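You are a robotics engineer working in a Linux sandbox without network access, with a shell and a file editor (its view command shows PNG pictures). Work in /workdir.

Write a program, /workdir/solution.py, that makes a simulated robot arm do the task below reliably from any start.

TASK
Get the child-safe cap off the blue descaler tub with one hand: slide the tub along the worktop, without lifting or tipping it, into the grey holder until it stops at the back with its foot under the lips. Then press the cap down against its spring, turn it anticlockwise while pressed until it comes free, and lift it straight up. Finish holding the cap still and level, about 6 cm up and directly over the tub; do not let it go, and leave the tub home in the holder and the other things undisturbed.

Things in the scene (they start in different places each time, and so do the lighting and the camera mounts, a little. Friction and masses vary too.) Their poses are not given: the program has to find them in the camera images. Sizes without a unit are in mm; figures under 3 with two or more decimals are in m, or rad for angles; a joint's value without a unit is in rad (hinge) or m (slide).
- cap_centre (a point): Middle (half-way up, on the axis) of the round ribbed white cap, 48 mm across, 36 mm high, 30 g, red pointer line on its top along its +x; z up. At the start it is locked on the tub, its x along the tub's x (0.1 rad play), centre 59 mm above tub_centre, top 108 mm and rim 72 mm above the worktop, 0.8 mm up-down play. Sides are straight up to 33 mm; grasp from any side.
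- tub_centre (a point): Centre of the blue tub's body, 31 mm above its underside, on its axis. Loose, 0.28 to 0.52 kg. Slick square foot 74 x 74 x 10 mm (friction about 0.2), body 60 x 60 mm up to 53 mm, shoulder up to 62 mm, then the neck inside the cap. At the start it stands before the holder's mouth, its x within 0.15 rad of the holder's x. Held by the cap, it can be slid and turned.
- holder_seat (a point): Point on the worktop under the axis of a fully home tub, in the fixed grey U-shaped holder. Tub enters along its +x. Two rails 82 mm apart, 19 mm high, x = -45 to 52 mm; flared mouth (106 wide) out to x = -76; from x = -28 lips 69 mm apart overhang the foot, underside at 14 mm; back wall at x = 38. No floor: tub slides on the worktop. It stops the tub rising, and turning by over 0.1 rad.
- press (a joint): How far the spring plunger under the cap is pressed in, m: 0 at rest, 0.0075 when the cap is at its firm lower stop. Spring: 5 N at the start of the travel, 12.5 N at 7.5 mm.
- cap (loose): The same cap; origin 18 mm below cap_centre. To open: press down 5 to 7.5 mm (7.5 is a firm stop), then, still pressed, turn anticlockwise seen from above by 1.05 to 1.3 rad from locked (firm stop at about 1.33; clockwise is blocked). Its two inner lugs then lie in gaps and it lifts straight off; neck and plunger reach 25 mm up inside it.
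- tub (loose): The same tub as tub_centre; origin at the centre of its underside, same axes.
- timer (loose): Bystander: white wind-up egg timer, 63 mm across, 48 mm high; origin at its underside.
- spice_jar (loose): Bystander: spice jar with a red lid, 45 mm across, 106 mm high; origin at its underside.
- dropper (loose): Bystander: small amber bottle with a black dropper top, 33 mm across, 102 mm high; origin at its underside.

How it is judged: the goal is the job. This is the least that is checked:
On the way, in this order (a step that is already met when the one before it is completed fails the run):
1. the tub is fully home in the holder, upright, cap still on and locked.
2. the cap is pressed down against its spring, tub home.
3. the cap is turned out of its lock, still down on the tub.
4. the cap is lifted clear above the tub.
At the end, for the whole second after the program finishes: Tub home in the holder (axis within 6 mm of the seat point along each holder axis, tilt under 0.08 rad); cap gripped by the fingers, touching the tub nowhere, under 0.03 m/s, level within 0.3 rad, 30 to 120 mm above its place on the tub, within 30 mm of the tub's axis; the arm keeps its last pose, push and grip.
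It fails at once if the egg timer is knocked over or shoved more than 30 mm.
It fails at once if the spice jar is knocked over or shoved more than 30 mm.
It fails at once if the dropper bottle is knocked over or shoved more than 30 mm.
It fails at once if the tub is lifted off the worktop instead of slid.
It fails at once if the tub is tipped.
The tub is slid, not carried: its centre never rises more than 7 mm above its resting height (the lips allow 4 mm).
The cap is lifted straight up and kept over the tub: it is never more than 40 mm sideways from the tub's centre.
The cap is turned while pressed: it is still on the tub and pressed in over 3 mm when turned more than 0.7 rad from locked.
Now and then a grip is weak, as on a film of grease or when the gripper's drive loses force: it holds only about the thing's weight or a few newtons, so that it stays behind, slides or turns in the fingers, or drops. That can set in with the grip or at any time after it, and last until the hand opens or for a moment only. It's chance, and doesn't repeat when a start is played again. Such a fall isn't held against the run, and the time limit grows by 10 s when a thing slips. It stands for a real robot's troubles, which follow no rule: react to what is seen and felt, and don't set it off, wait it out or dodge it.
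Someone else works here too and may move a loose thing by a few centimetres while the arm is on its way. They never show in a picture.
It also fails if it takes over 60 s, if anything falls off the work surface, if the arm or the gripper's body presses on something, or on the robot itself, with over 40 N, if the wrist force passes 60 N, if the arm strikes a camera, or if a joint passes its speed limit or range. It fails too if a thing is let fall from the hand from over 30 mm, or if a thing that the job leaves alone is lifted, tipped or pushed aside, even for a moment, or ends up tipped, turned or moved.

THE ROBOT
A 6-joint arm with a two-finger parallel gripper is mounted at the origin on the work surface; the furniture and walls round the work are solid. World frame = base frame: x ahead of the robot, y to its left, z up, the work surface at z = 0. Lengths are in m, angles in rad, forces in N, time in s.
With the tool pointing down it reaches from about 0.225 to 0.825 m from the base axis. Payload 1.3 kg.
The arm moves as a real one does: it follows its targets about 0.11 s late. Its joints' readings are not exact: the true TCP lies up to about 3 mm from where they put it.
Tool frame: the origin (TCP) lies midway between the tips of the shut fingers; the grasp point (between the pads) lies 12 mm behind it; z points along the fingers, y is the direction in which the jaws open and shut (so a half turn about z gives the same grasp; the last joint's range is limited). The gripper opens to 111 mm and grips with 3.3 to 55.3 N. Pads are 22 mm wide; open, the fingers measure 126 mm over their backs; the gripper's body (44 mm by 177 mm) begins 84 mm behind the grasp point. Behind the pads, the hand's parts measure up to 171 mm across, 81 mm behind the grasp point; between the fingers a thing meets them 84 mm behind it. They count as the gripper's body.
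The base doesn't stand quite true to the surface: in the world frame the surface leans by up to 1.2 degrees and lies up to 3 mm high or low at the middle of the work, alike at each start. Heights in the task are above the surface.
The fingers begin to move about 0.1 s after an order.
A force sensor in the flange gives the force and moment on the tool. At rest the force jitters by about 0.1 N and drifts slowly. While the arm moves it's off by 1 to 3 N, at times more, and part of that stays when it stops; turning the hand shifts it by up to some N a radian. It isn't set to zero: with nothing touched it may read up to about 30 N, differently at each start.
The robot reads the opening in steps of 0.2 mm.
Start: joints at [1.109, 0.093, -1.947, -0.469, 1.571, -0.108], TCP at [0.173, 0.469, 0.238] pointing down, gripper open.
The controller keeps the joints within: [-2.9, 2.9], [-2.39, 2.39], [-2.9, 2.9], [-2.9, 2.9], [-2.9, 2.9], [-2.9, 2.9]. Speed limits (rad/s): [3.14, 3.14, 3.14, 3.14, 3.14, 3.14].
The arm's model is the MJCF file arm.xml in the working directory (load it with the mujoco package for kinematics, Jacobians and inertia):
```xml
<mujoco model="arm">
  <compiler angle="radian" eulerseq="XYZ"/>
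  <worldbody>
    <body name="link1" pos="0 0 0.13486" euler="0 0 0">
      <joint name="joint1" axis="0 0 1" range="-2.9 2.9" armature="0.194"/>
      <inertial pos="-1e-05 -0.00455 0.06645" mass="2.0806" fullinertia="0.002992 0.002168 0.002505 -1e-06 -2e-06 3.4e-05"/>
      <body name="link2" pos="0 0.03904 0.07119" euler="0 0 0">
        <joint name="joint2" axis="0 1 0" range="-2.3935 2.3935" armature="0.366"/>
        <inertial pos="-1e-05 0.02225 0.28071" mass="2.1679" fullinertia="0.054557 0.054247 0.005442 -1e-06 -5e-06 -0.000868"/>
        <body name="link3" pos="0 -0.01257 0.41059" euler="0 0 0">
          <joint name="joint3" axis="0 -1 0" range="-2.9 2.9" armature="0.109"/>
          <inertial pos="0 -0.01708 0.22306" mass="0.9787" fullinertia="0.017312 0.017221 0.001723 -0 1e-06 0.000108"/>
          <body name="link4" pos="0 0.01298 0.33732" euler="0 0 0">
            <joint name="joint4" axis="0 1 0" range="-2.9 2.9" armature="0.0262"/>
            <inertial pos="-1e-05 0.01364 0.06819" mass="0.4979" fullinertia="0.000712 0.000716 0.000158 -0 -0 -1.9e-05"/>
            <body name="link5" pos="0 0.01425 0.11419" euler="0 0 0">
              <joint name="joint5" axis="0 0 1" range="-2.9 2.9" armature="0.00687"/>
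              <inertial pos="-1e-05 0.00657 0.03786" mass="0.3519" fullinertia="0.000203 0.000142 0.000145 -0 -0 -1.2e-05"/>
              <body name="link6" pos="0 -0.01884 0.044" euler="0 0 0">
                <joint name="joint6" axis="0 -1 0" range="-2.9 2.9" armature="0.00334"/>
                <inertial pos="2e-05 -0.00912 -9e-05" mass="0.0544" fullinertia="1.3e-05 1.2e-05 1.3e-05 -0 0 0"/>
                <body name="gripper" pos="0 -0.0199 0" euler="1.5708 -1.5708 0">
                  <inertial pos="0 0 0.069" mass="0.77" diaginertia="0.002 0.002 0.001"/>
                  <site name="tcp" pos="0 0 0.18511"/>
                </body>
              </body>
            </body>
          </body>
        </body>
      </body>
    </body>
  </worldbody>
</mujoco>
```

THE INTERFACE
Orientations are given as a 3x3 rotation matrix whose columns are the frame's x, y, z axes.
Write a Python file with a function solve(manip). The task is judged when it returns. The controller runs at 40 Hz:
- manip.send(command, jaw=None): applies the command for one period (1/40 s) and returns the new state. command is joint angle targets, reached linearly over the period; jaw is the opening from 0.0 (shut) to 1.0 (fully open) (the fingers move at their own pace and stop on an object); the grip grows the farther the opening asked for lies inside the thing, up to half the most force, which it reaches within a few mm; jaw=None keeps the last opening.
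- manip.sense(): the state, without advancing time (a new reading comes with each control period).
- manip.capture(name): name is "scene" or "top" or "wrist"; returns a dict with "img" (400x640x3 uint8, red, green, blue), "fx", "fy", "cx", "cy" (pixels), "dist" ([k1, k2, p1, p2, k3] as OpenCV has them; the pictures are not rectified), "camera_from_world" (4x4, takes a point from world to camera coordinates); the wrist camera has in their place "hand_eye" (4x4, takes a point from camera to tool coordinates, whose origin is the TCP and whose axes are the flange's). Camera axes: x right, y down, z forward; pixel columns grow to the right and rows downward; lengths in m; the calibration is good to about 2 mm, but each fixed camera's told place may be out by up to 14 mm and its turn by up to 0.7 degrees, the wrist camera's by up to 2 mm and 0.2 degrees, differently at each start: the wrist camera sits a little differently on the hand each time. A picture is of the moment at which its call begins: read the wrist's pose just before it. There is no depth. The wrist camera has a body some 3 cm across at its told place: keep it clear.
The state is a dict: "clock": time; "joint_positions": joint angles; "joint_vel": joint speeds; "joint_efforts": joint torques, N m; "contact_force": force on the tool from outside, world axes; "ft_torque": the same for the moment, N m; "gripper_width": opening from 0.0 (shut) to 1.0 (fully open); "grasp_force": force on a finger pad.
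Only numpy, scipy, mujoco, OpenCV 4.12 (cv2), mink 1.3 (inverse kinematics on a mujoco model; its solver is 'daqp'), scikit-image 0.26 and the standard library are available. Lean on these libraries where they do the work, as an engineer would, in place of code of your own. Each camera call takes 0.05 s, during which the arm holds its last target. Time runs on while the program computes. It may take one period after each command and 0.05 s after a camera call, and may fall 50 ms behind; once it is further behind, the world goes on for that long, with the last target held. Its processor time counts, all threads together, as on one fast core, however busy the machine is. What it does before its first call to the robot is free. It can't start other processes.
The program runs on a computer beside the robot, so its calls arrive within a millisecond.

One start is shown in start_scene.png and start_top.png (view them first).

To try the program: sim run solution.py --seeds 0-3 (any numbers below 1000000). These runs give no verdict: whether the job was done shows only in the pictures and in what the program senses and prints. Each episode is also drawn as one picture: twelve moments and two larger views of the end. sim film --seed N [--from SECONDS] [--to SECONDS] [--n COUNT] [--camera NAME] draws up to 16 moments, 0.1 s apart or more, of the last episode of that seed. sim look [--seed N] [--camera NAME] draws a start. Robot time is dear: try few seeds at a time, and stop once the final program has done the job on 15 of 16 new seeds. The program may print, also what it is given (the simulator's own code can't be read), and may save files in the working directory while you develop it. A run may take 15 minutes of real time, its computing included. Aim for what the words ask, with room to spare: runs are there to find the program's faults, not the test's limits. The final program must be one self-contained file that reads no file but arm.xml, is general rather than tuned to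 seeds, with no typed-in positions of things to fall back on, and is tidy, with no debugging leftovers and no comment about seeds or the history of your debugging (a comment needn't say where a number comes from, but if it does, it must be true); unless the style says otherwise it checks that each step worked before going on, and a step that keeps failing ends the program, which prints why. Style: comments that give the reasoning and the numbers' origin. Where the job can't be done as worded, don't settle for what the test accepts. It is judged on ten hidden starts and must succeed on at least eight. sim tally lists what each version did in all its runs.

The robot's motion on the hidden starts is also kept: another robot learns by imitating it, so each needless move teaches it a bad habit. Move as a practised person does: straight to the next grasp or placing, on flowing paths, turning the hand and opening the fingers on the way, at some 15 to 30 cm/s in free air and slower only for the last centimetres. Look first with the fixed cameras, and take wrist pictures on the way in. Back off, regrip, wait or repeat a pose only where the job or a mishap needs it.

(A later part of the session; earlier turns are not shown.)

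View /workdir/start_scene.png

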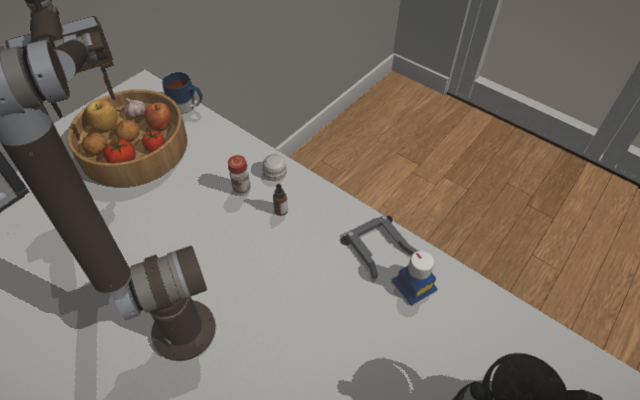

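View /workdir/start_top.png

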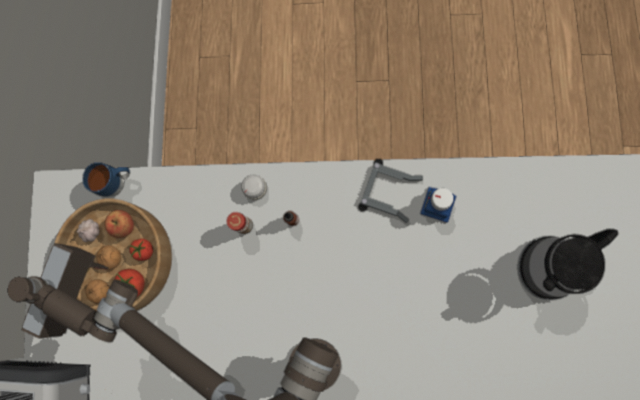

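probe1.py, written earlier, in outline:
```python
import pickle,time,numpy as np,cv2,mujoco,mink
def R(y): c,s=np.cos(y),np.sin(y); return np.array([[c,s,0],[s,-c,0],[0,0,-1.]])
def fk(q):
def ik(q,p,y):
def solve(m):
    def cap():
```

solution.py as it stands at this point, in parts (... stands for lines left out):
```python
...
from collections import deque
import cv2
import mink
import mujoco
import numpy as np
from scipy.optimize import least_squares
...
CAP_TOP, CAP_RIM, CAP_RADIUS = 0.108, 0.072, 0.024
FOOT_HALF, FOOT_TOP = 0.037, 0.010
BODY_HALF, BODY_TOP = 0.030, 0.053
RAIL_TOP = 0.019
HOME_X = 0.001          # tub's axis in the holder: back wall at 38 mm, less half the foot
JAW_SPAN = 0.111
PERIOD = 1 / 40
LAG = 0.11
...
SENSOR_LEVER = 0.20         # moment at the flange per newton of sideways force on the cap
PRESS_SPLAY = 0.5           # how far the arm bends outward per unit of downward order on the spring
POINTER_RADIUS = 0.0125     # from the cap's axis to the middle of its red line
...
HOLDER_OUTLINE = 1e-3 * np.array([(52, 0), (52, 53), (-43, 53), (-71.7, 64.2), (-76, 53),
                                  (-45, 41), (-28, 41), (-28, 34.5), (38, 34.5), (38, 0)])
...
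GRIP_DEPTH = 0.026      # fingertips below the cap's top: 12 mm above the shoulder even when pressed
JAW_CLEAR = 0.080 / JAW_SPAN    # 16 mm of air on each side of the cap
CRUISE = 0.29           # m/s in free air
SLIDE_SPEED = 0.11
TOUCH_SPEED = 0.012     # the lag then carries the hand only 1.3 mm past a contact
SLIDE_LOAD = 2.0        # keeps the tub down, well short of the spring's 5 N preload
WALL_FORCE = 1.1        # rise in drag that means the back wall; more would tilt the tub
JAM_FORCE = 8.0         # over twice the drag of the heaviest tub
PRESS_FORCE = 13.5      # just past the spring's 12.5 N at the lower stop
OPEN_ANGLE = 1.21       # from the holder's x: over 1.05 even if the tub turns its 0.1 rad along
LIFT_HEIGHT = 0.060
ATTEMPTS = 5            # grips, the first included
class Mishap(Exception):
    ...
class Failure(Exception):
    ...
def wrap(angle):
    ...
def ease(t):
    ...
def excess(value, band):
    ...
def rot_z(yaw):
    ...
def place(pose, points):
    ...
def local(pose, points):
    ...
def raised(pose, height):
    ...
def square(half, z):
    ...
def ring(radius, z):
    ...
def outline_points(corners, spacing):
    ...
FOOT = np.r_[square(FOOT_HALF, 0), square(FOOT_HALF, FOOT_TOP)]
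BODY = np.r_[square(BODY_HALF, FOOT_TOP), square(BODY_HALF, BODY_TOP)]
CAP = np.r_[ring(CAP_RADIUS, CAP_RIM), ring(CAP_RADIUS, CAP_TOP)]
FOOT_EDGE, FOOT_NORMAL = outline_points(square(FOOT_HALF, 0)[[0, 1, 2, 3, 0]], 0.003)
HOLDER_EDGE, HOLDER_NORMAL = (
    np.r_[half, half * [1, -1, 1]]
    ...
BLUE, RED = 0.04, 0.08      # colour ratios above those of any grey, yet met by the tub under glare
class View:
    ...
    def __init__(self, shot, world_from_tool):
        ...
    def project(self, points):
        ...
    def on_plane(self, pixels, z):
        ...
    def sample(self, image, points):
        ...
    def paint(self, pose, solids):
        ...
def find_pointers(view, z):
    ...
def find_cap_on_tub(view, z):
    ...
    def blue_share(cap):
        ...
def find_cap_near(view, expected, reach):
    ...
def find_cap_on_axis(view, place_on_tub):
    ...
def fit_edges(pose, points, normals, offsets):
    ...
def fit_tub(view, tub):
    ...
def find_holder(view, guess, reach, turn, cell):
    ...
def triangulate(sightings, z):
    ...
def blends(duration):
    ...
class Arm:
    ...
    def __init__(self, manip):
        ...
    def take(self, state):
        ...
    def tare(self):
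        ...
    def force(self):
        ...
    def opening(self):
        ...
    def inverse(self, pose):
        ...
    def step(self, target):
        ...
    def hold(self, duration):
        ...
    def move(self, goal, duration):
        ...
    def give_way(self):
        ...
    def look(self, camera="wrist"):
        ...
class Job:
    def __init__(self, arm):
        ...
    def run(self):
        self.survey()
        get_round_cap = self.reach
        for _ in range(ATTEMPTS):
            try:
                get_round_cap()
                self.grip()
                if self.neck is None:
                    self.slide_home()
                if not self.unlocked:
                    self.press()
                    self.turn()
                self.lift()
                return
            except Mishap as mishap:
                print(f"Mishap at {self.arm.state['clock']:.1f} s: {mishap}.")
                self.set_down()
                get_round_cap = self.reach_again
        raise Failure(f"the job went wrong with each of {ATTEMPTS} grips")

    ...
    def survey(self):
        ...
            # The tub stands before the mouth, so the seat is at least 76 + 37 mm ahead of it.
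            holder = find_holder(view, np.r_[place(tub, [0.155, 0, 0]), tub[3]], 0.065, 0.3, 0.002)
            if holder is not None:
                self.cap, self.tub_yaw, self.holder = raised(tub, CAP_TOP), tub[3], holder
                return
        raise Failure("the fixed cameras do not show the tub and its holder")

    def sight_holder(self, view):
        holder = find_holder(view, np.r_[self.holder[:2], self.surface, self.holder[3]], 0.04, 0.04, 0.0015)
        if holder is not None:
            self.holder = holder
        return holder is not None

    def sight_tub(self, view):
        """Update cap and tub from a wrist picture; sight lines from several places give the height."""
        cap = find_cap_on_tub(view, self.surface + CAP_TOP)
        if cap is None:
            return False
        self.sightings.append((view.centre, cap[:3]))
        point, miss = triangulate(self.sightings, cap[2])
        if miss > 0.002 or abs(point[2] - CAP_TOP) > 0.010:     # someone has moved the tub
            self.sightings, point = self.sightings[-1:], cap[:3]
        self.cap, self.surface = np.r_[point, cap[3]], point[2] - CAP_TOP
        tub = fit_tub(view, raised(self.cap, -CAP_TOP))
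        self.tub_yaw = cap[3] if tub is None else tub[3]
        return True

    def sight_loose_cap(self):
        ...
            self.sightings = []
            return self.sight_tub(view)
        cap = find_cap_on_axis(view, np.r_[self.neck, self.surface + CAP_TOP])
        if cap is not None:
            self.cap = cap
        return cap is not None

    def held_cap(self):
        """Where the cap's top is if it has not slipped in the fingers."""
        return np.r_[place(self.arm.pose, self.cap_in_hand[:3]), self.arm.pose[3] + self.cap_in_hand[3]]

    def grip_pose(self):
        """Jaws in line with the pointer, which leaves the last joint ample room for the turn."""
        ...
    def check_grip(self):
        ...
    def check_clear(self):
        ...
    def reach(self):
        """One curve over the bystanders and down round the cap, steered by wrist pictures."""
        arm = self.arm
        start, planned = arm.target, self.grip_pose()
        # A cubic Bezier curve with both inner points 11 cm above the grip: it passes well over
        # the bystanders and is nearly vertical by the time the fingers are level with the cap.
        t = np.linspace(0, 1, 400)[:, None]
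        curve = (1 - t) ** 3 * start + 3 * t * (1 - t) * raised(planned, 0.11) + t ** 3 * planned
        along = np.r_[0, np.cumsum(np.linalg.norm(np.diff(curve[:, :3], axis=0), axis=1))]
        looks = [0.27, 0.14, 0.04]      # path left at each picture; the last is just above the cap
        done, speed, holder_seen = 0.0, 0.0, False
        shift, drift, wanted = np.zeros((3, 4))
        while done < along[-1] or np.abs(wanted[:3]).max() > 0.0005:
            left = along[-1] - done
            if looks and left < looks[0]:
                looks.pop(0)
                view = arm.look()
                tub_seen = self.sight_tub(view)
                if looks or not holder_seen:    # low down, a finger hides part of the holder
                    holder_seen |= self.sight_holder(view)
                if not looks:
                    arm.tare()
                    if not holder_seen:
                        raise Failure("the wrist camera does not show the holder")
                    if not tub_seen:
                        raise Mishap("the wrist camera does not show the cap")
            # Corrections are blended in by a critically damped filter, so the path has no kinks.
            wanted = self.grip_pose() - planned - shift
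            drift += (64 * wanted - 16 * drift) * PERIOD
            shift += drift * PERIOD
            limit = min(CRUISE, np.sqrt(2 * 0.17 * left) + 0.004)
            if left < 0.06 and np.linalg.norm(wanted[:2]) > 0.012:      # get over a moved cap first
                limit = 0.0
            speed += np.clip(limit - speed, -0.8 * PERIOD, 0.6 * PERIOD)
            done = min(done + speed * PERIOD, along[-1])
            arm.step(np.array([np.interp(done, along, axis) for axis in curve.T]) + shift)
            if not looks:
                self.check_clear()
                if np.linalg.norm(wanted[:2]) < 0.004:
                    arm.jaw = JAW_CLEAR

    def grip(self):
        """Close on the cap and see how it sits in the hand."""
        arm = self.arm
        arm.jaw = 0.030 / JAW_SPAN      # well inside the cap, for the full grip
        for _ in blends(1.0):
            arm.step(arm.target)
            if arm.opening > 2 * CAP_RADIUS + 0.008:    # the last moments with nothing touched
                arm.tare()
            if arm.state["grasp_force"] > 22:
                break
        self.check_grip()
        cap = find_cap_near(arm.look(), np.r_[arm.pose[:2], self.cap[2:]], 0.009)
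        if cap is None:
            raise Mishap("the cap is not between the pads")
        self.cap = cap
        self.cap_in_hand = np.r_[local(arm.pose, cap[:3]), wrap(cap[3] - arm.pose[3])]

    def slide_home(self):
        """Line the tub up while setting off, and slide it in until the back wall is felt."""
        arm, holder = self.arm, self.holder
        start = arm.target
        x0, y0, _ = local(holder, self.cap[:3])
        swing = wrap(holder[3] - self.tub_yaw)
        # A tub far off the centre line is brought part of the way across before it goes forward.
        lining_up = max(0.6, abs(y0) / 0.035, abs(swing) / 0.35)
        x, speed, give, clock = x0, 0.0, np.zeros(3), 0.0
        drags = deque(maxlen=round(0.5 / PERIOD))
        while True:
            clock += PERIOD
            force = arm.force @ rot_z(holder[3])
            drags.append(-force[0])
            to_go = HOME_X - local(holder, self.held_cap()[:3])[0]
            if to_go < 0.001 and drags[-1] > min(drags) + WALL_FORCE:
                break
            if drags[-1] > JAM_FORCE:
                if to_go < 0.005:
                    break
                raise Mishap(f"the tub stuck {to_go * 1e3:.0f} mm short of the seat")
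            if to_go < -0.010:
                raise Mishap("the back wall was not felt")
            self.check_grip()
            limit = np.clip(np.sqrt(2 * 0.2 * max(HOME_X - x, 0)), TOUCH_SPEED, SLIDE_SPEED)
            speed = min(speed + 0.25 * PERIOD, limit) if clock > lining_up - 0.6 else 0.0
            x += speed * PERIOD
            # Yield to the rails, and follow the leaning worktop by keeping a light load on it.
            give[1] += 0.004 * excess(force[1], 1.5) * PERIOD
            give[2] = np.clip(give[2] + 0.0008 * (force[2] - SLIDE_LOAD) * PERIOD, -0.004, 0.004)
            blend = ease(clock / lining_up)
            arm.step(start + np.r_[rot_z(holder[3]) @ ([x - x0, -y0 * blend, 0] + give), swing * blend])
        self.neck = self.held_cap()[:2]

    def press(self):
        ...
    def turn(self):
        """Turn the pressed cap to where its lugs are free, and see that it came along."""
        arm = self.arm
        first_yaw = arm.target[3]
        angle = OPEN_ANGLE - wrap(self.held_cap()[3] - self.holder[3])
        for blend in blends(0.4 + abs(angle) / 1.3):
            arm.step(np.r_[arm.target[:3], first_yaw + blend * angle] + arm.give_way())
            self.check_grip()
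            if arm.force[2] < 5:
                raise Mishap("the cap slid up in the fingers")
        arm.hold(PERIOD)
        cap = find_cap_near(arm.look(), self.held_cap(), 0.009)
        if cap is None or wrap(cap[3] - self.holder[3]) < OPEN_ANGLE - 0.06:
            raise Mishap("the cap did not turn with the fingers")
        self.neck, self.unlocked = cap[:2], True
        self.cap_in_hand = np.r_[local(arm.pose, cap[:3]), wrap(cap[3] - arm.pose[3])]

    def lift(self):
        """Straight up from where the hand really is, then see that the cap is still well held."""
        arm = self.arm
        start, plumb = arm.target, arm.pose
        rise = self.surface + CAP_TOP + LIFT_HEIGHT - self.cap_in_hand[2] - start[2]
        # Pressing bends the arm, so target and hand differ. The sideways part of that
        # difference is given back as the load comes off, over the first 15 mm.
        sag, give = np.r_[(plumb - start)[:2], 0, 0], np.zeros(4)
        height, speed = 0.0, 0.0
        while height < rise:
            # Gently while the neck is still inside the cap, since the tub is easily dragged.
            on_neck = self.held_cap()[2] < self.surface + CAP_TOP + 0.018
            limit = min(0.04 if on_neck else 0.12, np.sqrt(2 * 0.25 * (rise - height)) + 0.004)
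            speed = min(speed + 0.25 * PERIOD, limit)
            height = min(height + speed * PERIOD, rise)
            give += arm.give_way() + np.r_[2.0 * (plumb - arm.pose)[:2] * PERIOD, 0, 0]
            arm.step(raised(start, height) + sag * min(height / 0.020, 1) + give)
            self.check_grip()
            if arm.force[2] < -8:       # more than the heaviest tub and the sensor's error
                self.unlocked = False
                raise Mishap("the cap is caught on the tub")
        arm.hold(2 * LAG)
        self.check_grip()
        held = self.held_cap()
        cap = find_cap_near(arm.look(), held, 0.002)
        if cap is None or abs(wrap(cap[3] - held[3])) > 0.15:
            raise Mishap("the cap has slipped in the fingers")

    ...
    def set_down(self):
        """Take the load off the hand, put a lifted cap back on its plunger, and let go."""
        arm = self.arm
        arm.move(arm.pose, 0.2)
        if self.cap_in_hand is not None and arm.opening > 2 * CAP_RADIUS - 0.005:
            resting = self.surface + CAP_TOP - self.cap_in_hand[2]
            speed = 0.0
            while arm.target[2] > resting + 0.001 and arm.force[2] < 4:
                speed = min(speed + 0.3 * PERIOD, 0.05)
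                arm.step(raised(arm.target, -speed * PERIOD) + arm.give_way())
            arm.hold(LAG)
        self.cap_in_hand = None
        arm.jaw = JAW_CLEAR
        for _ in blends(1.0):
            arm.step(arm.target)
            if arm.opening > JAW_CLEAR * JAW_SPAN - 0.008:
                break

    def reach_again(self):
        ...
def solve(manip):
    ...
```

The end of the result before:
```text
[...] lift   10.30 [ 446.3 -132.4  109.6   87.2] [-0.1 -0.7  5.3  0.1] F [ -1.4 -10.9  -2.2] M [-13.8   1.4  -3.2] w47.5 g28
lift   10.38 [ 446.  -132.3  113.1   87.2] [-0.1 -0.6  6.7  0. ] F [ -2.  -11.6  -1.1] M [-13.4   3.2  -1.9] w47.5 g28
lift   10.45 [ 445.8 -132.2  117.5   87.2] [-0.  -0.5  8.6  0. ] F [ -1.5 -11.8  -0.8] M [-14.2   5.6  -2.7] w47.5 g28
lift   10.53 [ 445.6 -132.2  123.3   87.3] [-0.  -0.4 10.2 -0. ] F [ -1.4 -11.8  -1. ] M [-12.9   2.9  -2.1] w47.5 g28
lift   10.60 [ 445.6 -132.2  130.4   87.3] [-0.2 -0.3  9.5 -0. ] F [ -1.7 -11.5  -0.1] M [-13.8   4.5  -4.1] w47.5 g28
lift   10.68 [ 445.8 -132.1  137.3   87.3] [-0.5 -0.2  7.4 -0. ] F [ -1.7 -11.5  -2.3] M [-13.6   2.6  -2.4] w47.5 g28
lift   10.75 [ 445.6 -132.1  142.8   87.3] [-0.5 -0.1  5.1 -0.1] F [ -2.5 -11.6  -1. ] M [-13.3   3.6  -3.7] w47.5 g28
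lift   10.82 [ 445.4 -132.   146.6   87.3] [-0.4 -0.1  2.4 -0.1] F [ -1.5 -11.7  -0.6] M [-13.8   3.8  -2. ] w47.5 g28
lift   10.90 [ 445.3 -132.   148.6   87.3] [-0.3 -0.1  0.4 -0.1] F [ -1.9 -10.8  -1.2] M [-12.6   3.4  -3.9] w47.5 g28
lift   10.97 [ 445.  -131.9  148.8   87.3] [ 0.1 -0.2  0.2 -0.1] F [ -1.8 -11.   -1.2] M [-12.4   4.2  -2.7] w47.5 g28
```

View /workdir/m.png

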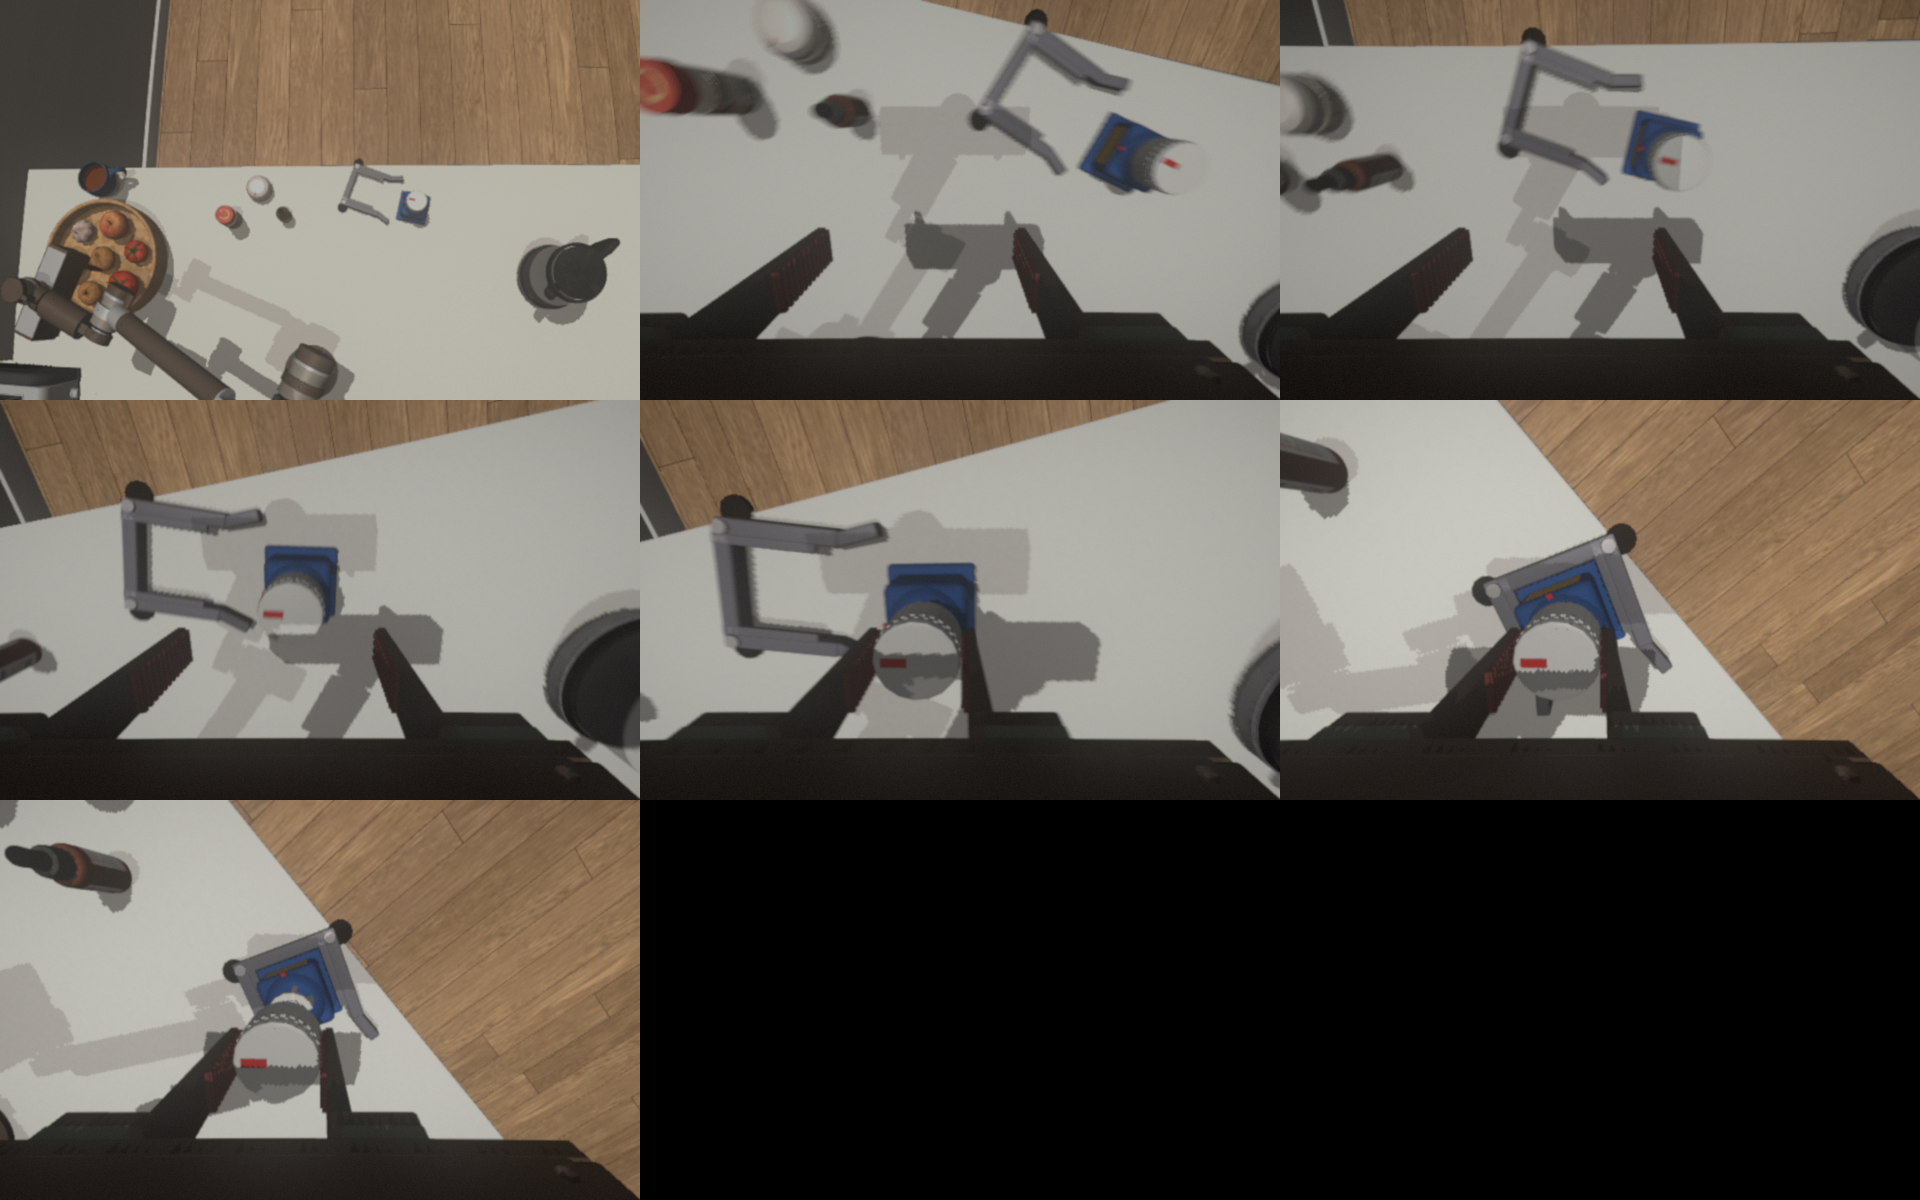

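```bash
cd /workdir; cat > a5.py <<'E'
import pickle,glob,sys,re,numpy as np,cv2
import solution as S
from probe1 import fk
np.set_printoptions(precision=1,suppress=True,linewidth=200,sign=' ')
for f in sorted(glob.glob('data/r_*'))[-int(sys.argv[1]):]:
    d=pickle.load(open(f,'rb'));e=[x for x in d['ev'] if x.startswith('grip')][0]
    h=np.array(re.search(r'holder \[(.*?)\]',e).group(1).split(),float)/1e3
    print(f,e)
    for p,n,s,c in d['shots']:
        if n!='wrist':continue
        v=S.View(c,fk(s['joint_positions']));g=S.find_holder(v,h,.02,.04,.0015)
        caps=S.find_pointers(v,h[2]+.108);cap=S.find_cap_on_tub(v,h[2]+.108)
        print('  ',p,None if g is None else g*1e3,None if cap is None else cap*1e3,len(caps),end=' ')
        if p in('turn','lift') and g is not None:
            k,l,st,ce=cv2.connectedComponentsWithStats((v.redness>.08).astype('u1'))
            P=S.local(g,v.on_plane(ce,h[2]+.054));i=np.argmin(np.linalg.norm(P[:,:2]-[.028,0],axis=1));print('dot',P[i]*1e3,end='')
        print()
E
python a5.py 3
```

```text
data/r_1799218407.203.pkl grip t=4.20 cap [ 454.1 -215.3  111.9 1695.5] tubyaw 1698.9 holder [ 431.8  -85.     3.9 1728.6] inhand [   0.6    0.9   25.7 1569.7]
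   reach [ 432.   -83.6    3.9 1719.6] [ 453.9 -215.3  111.9 1694.2] 4 
   reach [ 431.7  -84.8    3.9 1729.6] [ 454.  -215.1  111.9 1694.6] 4 
   reach [ 432.   -85.5    3.9 1728.4] [ 454.  -215.1  111.9 1693.8] 6 
   grip [ 433.   -85.7    3.9 1722.2] [ 454.1 -215.3  111.9 1695.5] 4 
    [ 434.3  -84.1    3.9 1716.5] [ 431.2  -78.   111.9 1720.7] 4 
   unlock [ 432.7  -84.6    3.9 1725. ] [ 438.5  -77.8  111.9 2898.1] 2 
   lift [ 431.8  -84.9    3.9 1732.7] [ 410.6 -103.1  111.9 2919.9] 2 dot [29.1 -2.4 54. ]
data/r_1799218860.593.pkl grip t=4.68 cap [ 429.  -321.8  112.7 1714.9] tubyaw 1705.0 holder [ 420.5 -195.5    4.2 1570.4] inhand [  -0.3   -0.7   25.8 1569. ]
   reach [ 421.  -193.8    4.2 1573.3] [ 429.8 -320.9  112.2 1711.4] 2 
   reach [ 421.  -195.5    4.2 1567.1] [ 429.3 -320.9  112.2 1717. ] 2 
   reach [ 420.6 -196.2    4.2 1569.6] [ 428.7 -320.6  112.2 1718.5] 2 
   grip [ 420.7 -196.5    4.2 1568.4] [ 428.7 -321.7  112.2 1714.9] 2 
   turn [ 422.4 -194.5    4.2 1571.3] [ 425.1 -189.5  112.2 2752.3] 2 dot [29.2 -0.4 54. ]
   lift [ 422.2 -194.4    4.2 1567.2] None 4 dot [29.  -0.2 54. ]
data/r_1799218989.784.pkl grip t=4.38 cap [ 401.1 -250.6  114.9 1320.8] tubyaw 1345.3 holder [ 444.  -139.6    5.7 1232.7] inhand [  -0.    -0.8   25.9 1558.9]
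   reach [ 442.9 -138.     5.7 1204.4] [ 399.7 -251.8  113.7 1377. ] 2 
   reach [ 444.  -138.8    5.7 1237.7] [ 400.7 -251.2  113.7 1371.4] 6 
   reach [ 444.7 -138.3    5.7 1224. ] [ 401.2 -249.7  113.7 1330.9] 6 
   grip [ 443.9 -136.7    5.7 1220.6] [ 400.5 -250.2  113.7 1320.8] 2 
   turn [ 445.3 -135.2    5.7 1231.9] [ 447.6 -130.1  113.7 2390.6] 4 dot [ 29.8   1.9  54. ]
   lift [ 445.  -134.9    5.7 1221.6] None 6 dot [ 29.6   2.1  54. ]
```

```bash
cd /workdir; cat > ed.py <<'E'
s=open('solution.py').read()
def rep(a,b):
    global s
    assert s.count(a)==1,(s.count(a),a); s=s.replace(a,b)
rep('''    def sight_holder(self, view):
        holder = find_holder(view, np.r_[self.holder[:2], self.surface, self.holder[3]], 0.04, 0.04, 0.0015)
''','''    def sight_holder(self, view, reach):
        guess = np.r_[self.holder[:2], self.surface, self.holder[3]]
        holder = find_holder(view, guess, reach, 0.04, 0.0015)
''')
rep('self.sight_holder(view)','self.sight_holder(view, 0.04)')
rep('abs(point[2] - CAP_TOP) > 0.010','abs(point[2] - CAP_TOP) > 0.014')
rep('to_go < -0.010','to_go < -0.012')
rep('''        cap = find_cap_near(arm.look(), np.r_[arm.pose[:2], self.cap[2:]], 0.009)
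        if cap is None:
            raise Mishap("the cap is not between the pads")
        self.cap = cap
        self.cap_in_hand = np.r_[local(arm.pose, cap[:3]), wrap(cap[3] - arm.pose[3])]
''','''        view = arm.look()
        cap = find_cap_near(view, np.r_[arm.pose[:2], self.cap[2:]], 0.009)
        if cap is None:
            raise Mishap("the cap is not between the pads")
        self.note_held(cap)
        if self.neck is None:       # this picture, unlike those on the way in, has no motion blur
            self.sight_holder(view, 0.008)
''')
rep('''        self.cap_in_hand = np.r_[local(arm.pose, cap[:3]), wrap(cap[3] - arm.pose[3])]
''','''        self.note_held(cap)
''')
rep('''    def held_cap(self):''','''    def note_held(self, cap):
        self.cap = cap
        self.cap_in_hand = np.r_[local(self.arm.pose, cap[:3]), wrap(cap[3] - self.arm.pose[3])]

    def held_cap(self):''')
rep('''            speed = 0.0
            while arm.target[2] > resting''','''            speed = 0.0
            if arm.pose[2] > resting + 0.010:       # off the spring, so whatever is read is error
                arm.tare()
            while arm.target[2] > resting''')
open('solution.py','w').write(s)
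E
python ed.py; python mkdev.py
cat > summ.py <<'E'
import pickle,glob,sys,re,numpy as np,cv2
import solution as S
from probe1 import fk
np.set_printoptions(precision=1,suppress=True,linewidth=200,sign=' ')
T=[]
for f in sorted(glob.glob('data/r_*'))[-int(sys.argv[1]):]:
    d=pickle.load(open(f,'rb'));L=d['log'];E=[x for x in d['ev'] if x.startswith('grip')]
    g=lambda k,e:np.array(re.search(k+r' \[(.*?)\]',e).group(1).split(),float)
    h=g('holder',E[-1])/1e3;caps=np.array([g('cap',e) for e in d['ev'] if e.startswith('sight_tub')])
    P=np.array([fk(l[3]['joint_positions'])[:3,3] for l in L]);ph=np.array([l[0] for l in L])
    i0=[i for i in range(len(L)) if ph[i]=='grip' and L[i][3]['gripper_width']>.056/.111 and 'slide_home' not in ph[:i]][-1]
    W=np.array([np.array([l[3]['contact_force'],l[3]['ft_torque']])@fk(l[3]['joint_positions'])[:3,:3] for l in L]);W-=W[i0-2:i0+1].mean(0)
    Fz=-W[:,0,2];Fs=np.linalg.norm(W[:,1,:2],axis=1)/.2
    sl=ph=='slide_home';li=ph=='lift';pr=(ph=='press')|(ph=='turn')
    print(f[-11:-4],'T%.1f grips%d'%(L[-1][3]['clock'],len(E)),'surf%.1f'%(h[2]*1e3),'moved%.0f'%np.linalg.norm(caps[-1,:2]-g('cap',d['ev'][0])[:2]),'/%.0f'%np.linalg.norm(caps[-1,:2]-caps[0,:2]),'start',S.local(h,g('cap',E[0])[:3]/1e3)[:2]*1e3,'inhand',g('inhand',E[0])[:2],end=' ')
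    if sl.any(): print('| slide dz',(np.array([P[sl,2].min(),P[sl,2].max()])-P[i0,2])*1e3,'Fz',np.array([Fz[sl].min(),Fz[sl].max()]),'Fs%.1f'%Fs[sl].max(),'end',S.local(h,P[sl][-1])[:2]*1e3,end=' ')
    if li.any(): print('| press%.1f'%((P[sl][-1,2]-P[pr,2].min())*1e3),'F%.0f'%Fz[pr].max(),'| lift wander%.1f'%(np.linalg.norm(P[li,:2]-P[li][0,:2],axis=1).max()*1e3),'Fmin%.1f Fs%.1f'%(Fz[li].min(),Fs[li].max()),'up%.0f'%((P[-1,2]-P[i0,2])*1e3),end=' ')
    p,n,s,c=d['shots'][-1];v=S.View(c,fk(s['joint_positions']));hh=S.find_holder(v,h,.02,.04,.0015)
    if hh is not None:
        ce=cv2.connectedComponentsWithStats((v.redness>.08).astype('u1'))[3];Q=S.local(hh,v.on_plane(ce,h[2]+.054));print('dot',Q[np.argmin(np.linalg.norm(Q[:,:2]-[.028,0],axis=1)),:2]*1e3,end='')
    print();T.append(cv2.resize(c['img'][80:330,160:410,::-1],(450,450),interpolation=cv2.INTER_CUBIC))
while len(T)%4:T.append(T[0]*0)
cv2.imwrite('m.png',np.vstack([np.hstack(T[i:i+4]) for i in range(0,len(T),4)]))
E
sim run dev.py --seeds 106-109 | grep -v drawn; sim run dev.py --seeds 112,123 | grep -v drawn; python summ.py 6
```

View /workdir/m.png

```text
seed 106: ran (12.37 s)
  peaks (forces smoothed over 0.04 s; joint_speed as a share of its limit): {'wrist_N': 18.86, 'joint_speed': 0.53}
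  printed:
    Done: the tub is home and the cap is held above it.
    data/r_1799219117.407.pkl
seed 107: ran (12.27 s)
  peaks (forces smoothed over 0.04 s; joint_speed as a share of its limit): {'wrist_N': 18.78, 'joint_speed': 0.53}
  printed:
    Done: the tub is home and the cap is held above it.
    data/r_1799219117.276.pkl
seed 108: ran (12.3 s)
  peaks (forces smoothed over 0.04 s; joint_speed as a share of its limit): {'wrist_N': 18.11, 'joint_speed': 0.53}
  printed:
    Done: the tub is home and the cap is held above it.
    data/r_1799219117.006.pkl
seed 109: ran (12.27 s)
  peaks (forces smoothed over 0.04 s; joint_speed as a share of its limit): {'wrist_N': 22.01, 'joint_speed': 0.53}
  printed:
    Done: the tub is home and the cap is held above it.
    data/r_1799219117.709.pkl
4 run
seed 112: ran (12.15 s)
  peaks (forces smoothed over 0.04 s; joint_speed as a share of its limit): {'wrist_N': 22.95, 'joint_speed': 0.53}
  printed:
    Done: the tub is home and the cap is held above it.
    data/r_1799219157.041.pkl
seed 123: ran (12.37 s)
  peaks (forces smoothed over 0.04 s; joint_speed as a share of its limit): {'wrist_N': 18.71, 'joint_speed': 0.53}
  printed:
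    Done: the tub is home and the cap is held above it.
    data/r_1799219154.822.pkl
2 run
117.006 T10.9 grips1 surf3.4 moved15 /3 start [-132.9   -9.9] inhand [ 0.4 -0.3] | slide dz [-1.  -0.1] Fz [-2.1  6.1] Fs2.7 end [ 5.6  0.4] | press8.5 F18 | lift wander2.3 Fmin-2.1 Fs3.9 up60 dot [ 29.5   0.1]
117.276 T10.9 grips1 surf3.1 moved17 /2 start [-130.1   -9.7] inhand [-0.3 -0.8] | slide dz [-1.1 -0.1] Fz [-2.1  5.7] Fs3.2 end [ 5.1 -0.2] | press7.8 F19 | lift wander2.0 Fmin-2.9 Fs4.0 up60 dot [29.6 -0. ]
117.407 T11.0 grips1 surf5.0 moved13 /4 start [-122.3   -7.4] inhand [-0.1 -0.6] | slide dz [-1.4 -0.1] Fz [-2.1  5.7] Fs2.0 end [ 4.8 -0.3] | press8.4 F19 | lift wander3.1 Fmin-1.9 Fs3.3 up60 dot [29.6 -1.2]
117.709 T10.9 grips1 surf4.3 moved22 /3 start [-127.    -6.1] inhand [-0.3 -2.5] | slide dz [-1.2 -0.1] Fz [-3.7  5.8] Fs2.8 end [ 8.5 -0.1] | press8.6 F22 | lift wander3.8 Fmin-1.5 Fs3.4 up60 dot [29.5 -2.2]
154.822 T11.0 grips1 surf5.4 moved15 /5 start [-134.1    8. ] inhand [-0.3 -0.2] | slide dz [-1.7 -0. ] Fz [-1.8  5.7] Fs1.9 end [ 4.8 -0.4] | press8.3 F19 | lift wander2.9 Fmin-2.1 Fs4.3 up60 dot [29.6 -0.1]
157.041 T10.8 grips1 surf4.8 moved17 /4 start [-136.3    0.6] inhand [-1.4 -1.6] | slide dz [-1.3 -0.1] Fz [-3.   7.7] Fs2.1 end [ 6.  -1.3] | press7.4 F24 | lift wander1.9 Fmin-1.3 Fs3.1 up60 dot [29.6 -3.8]
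```

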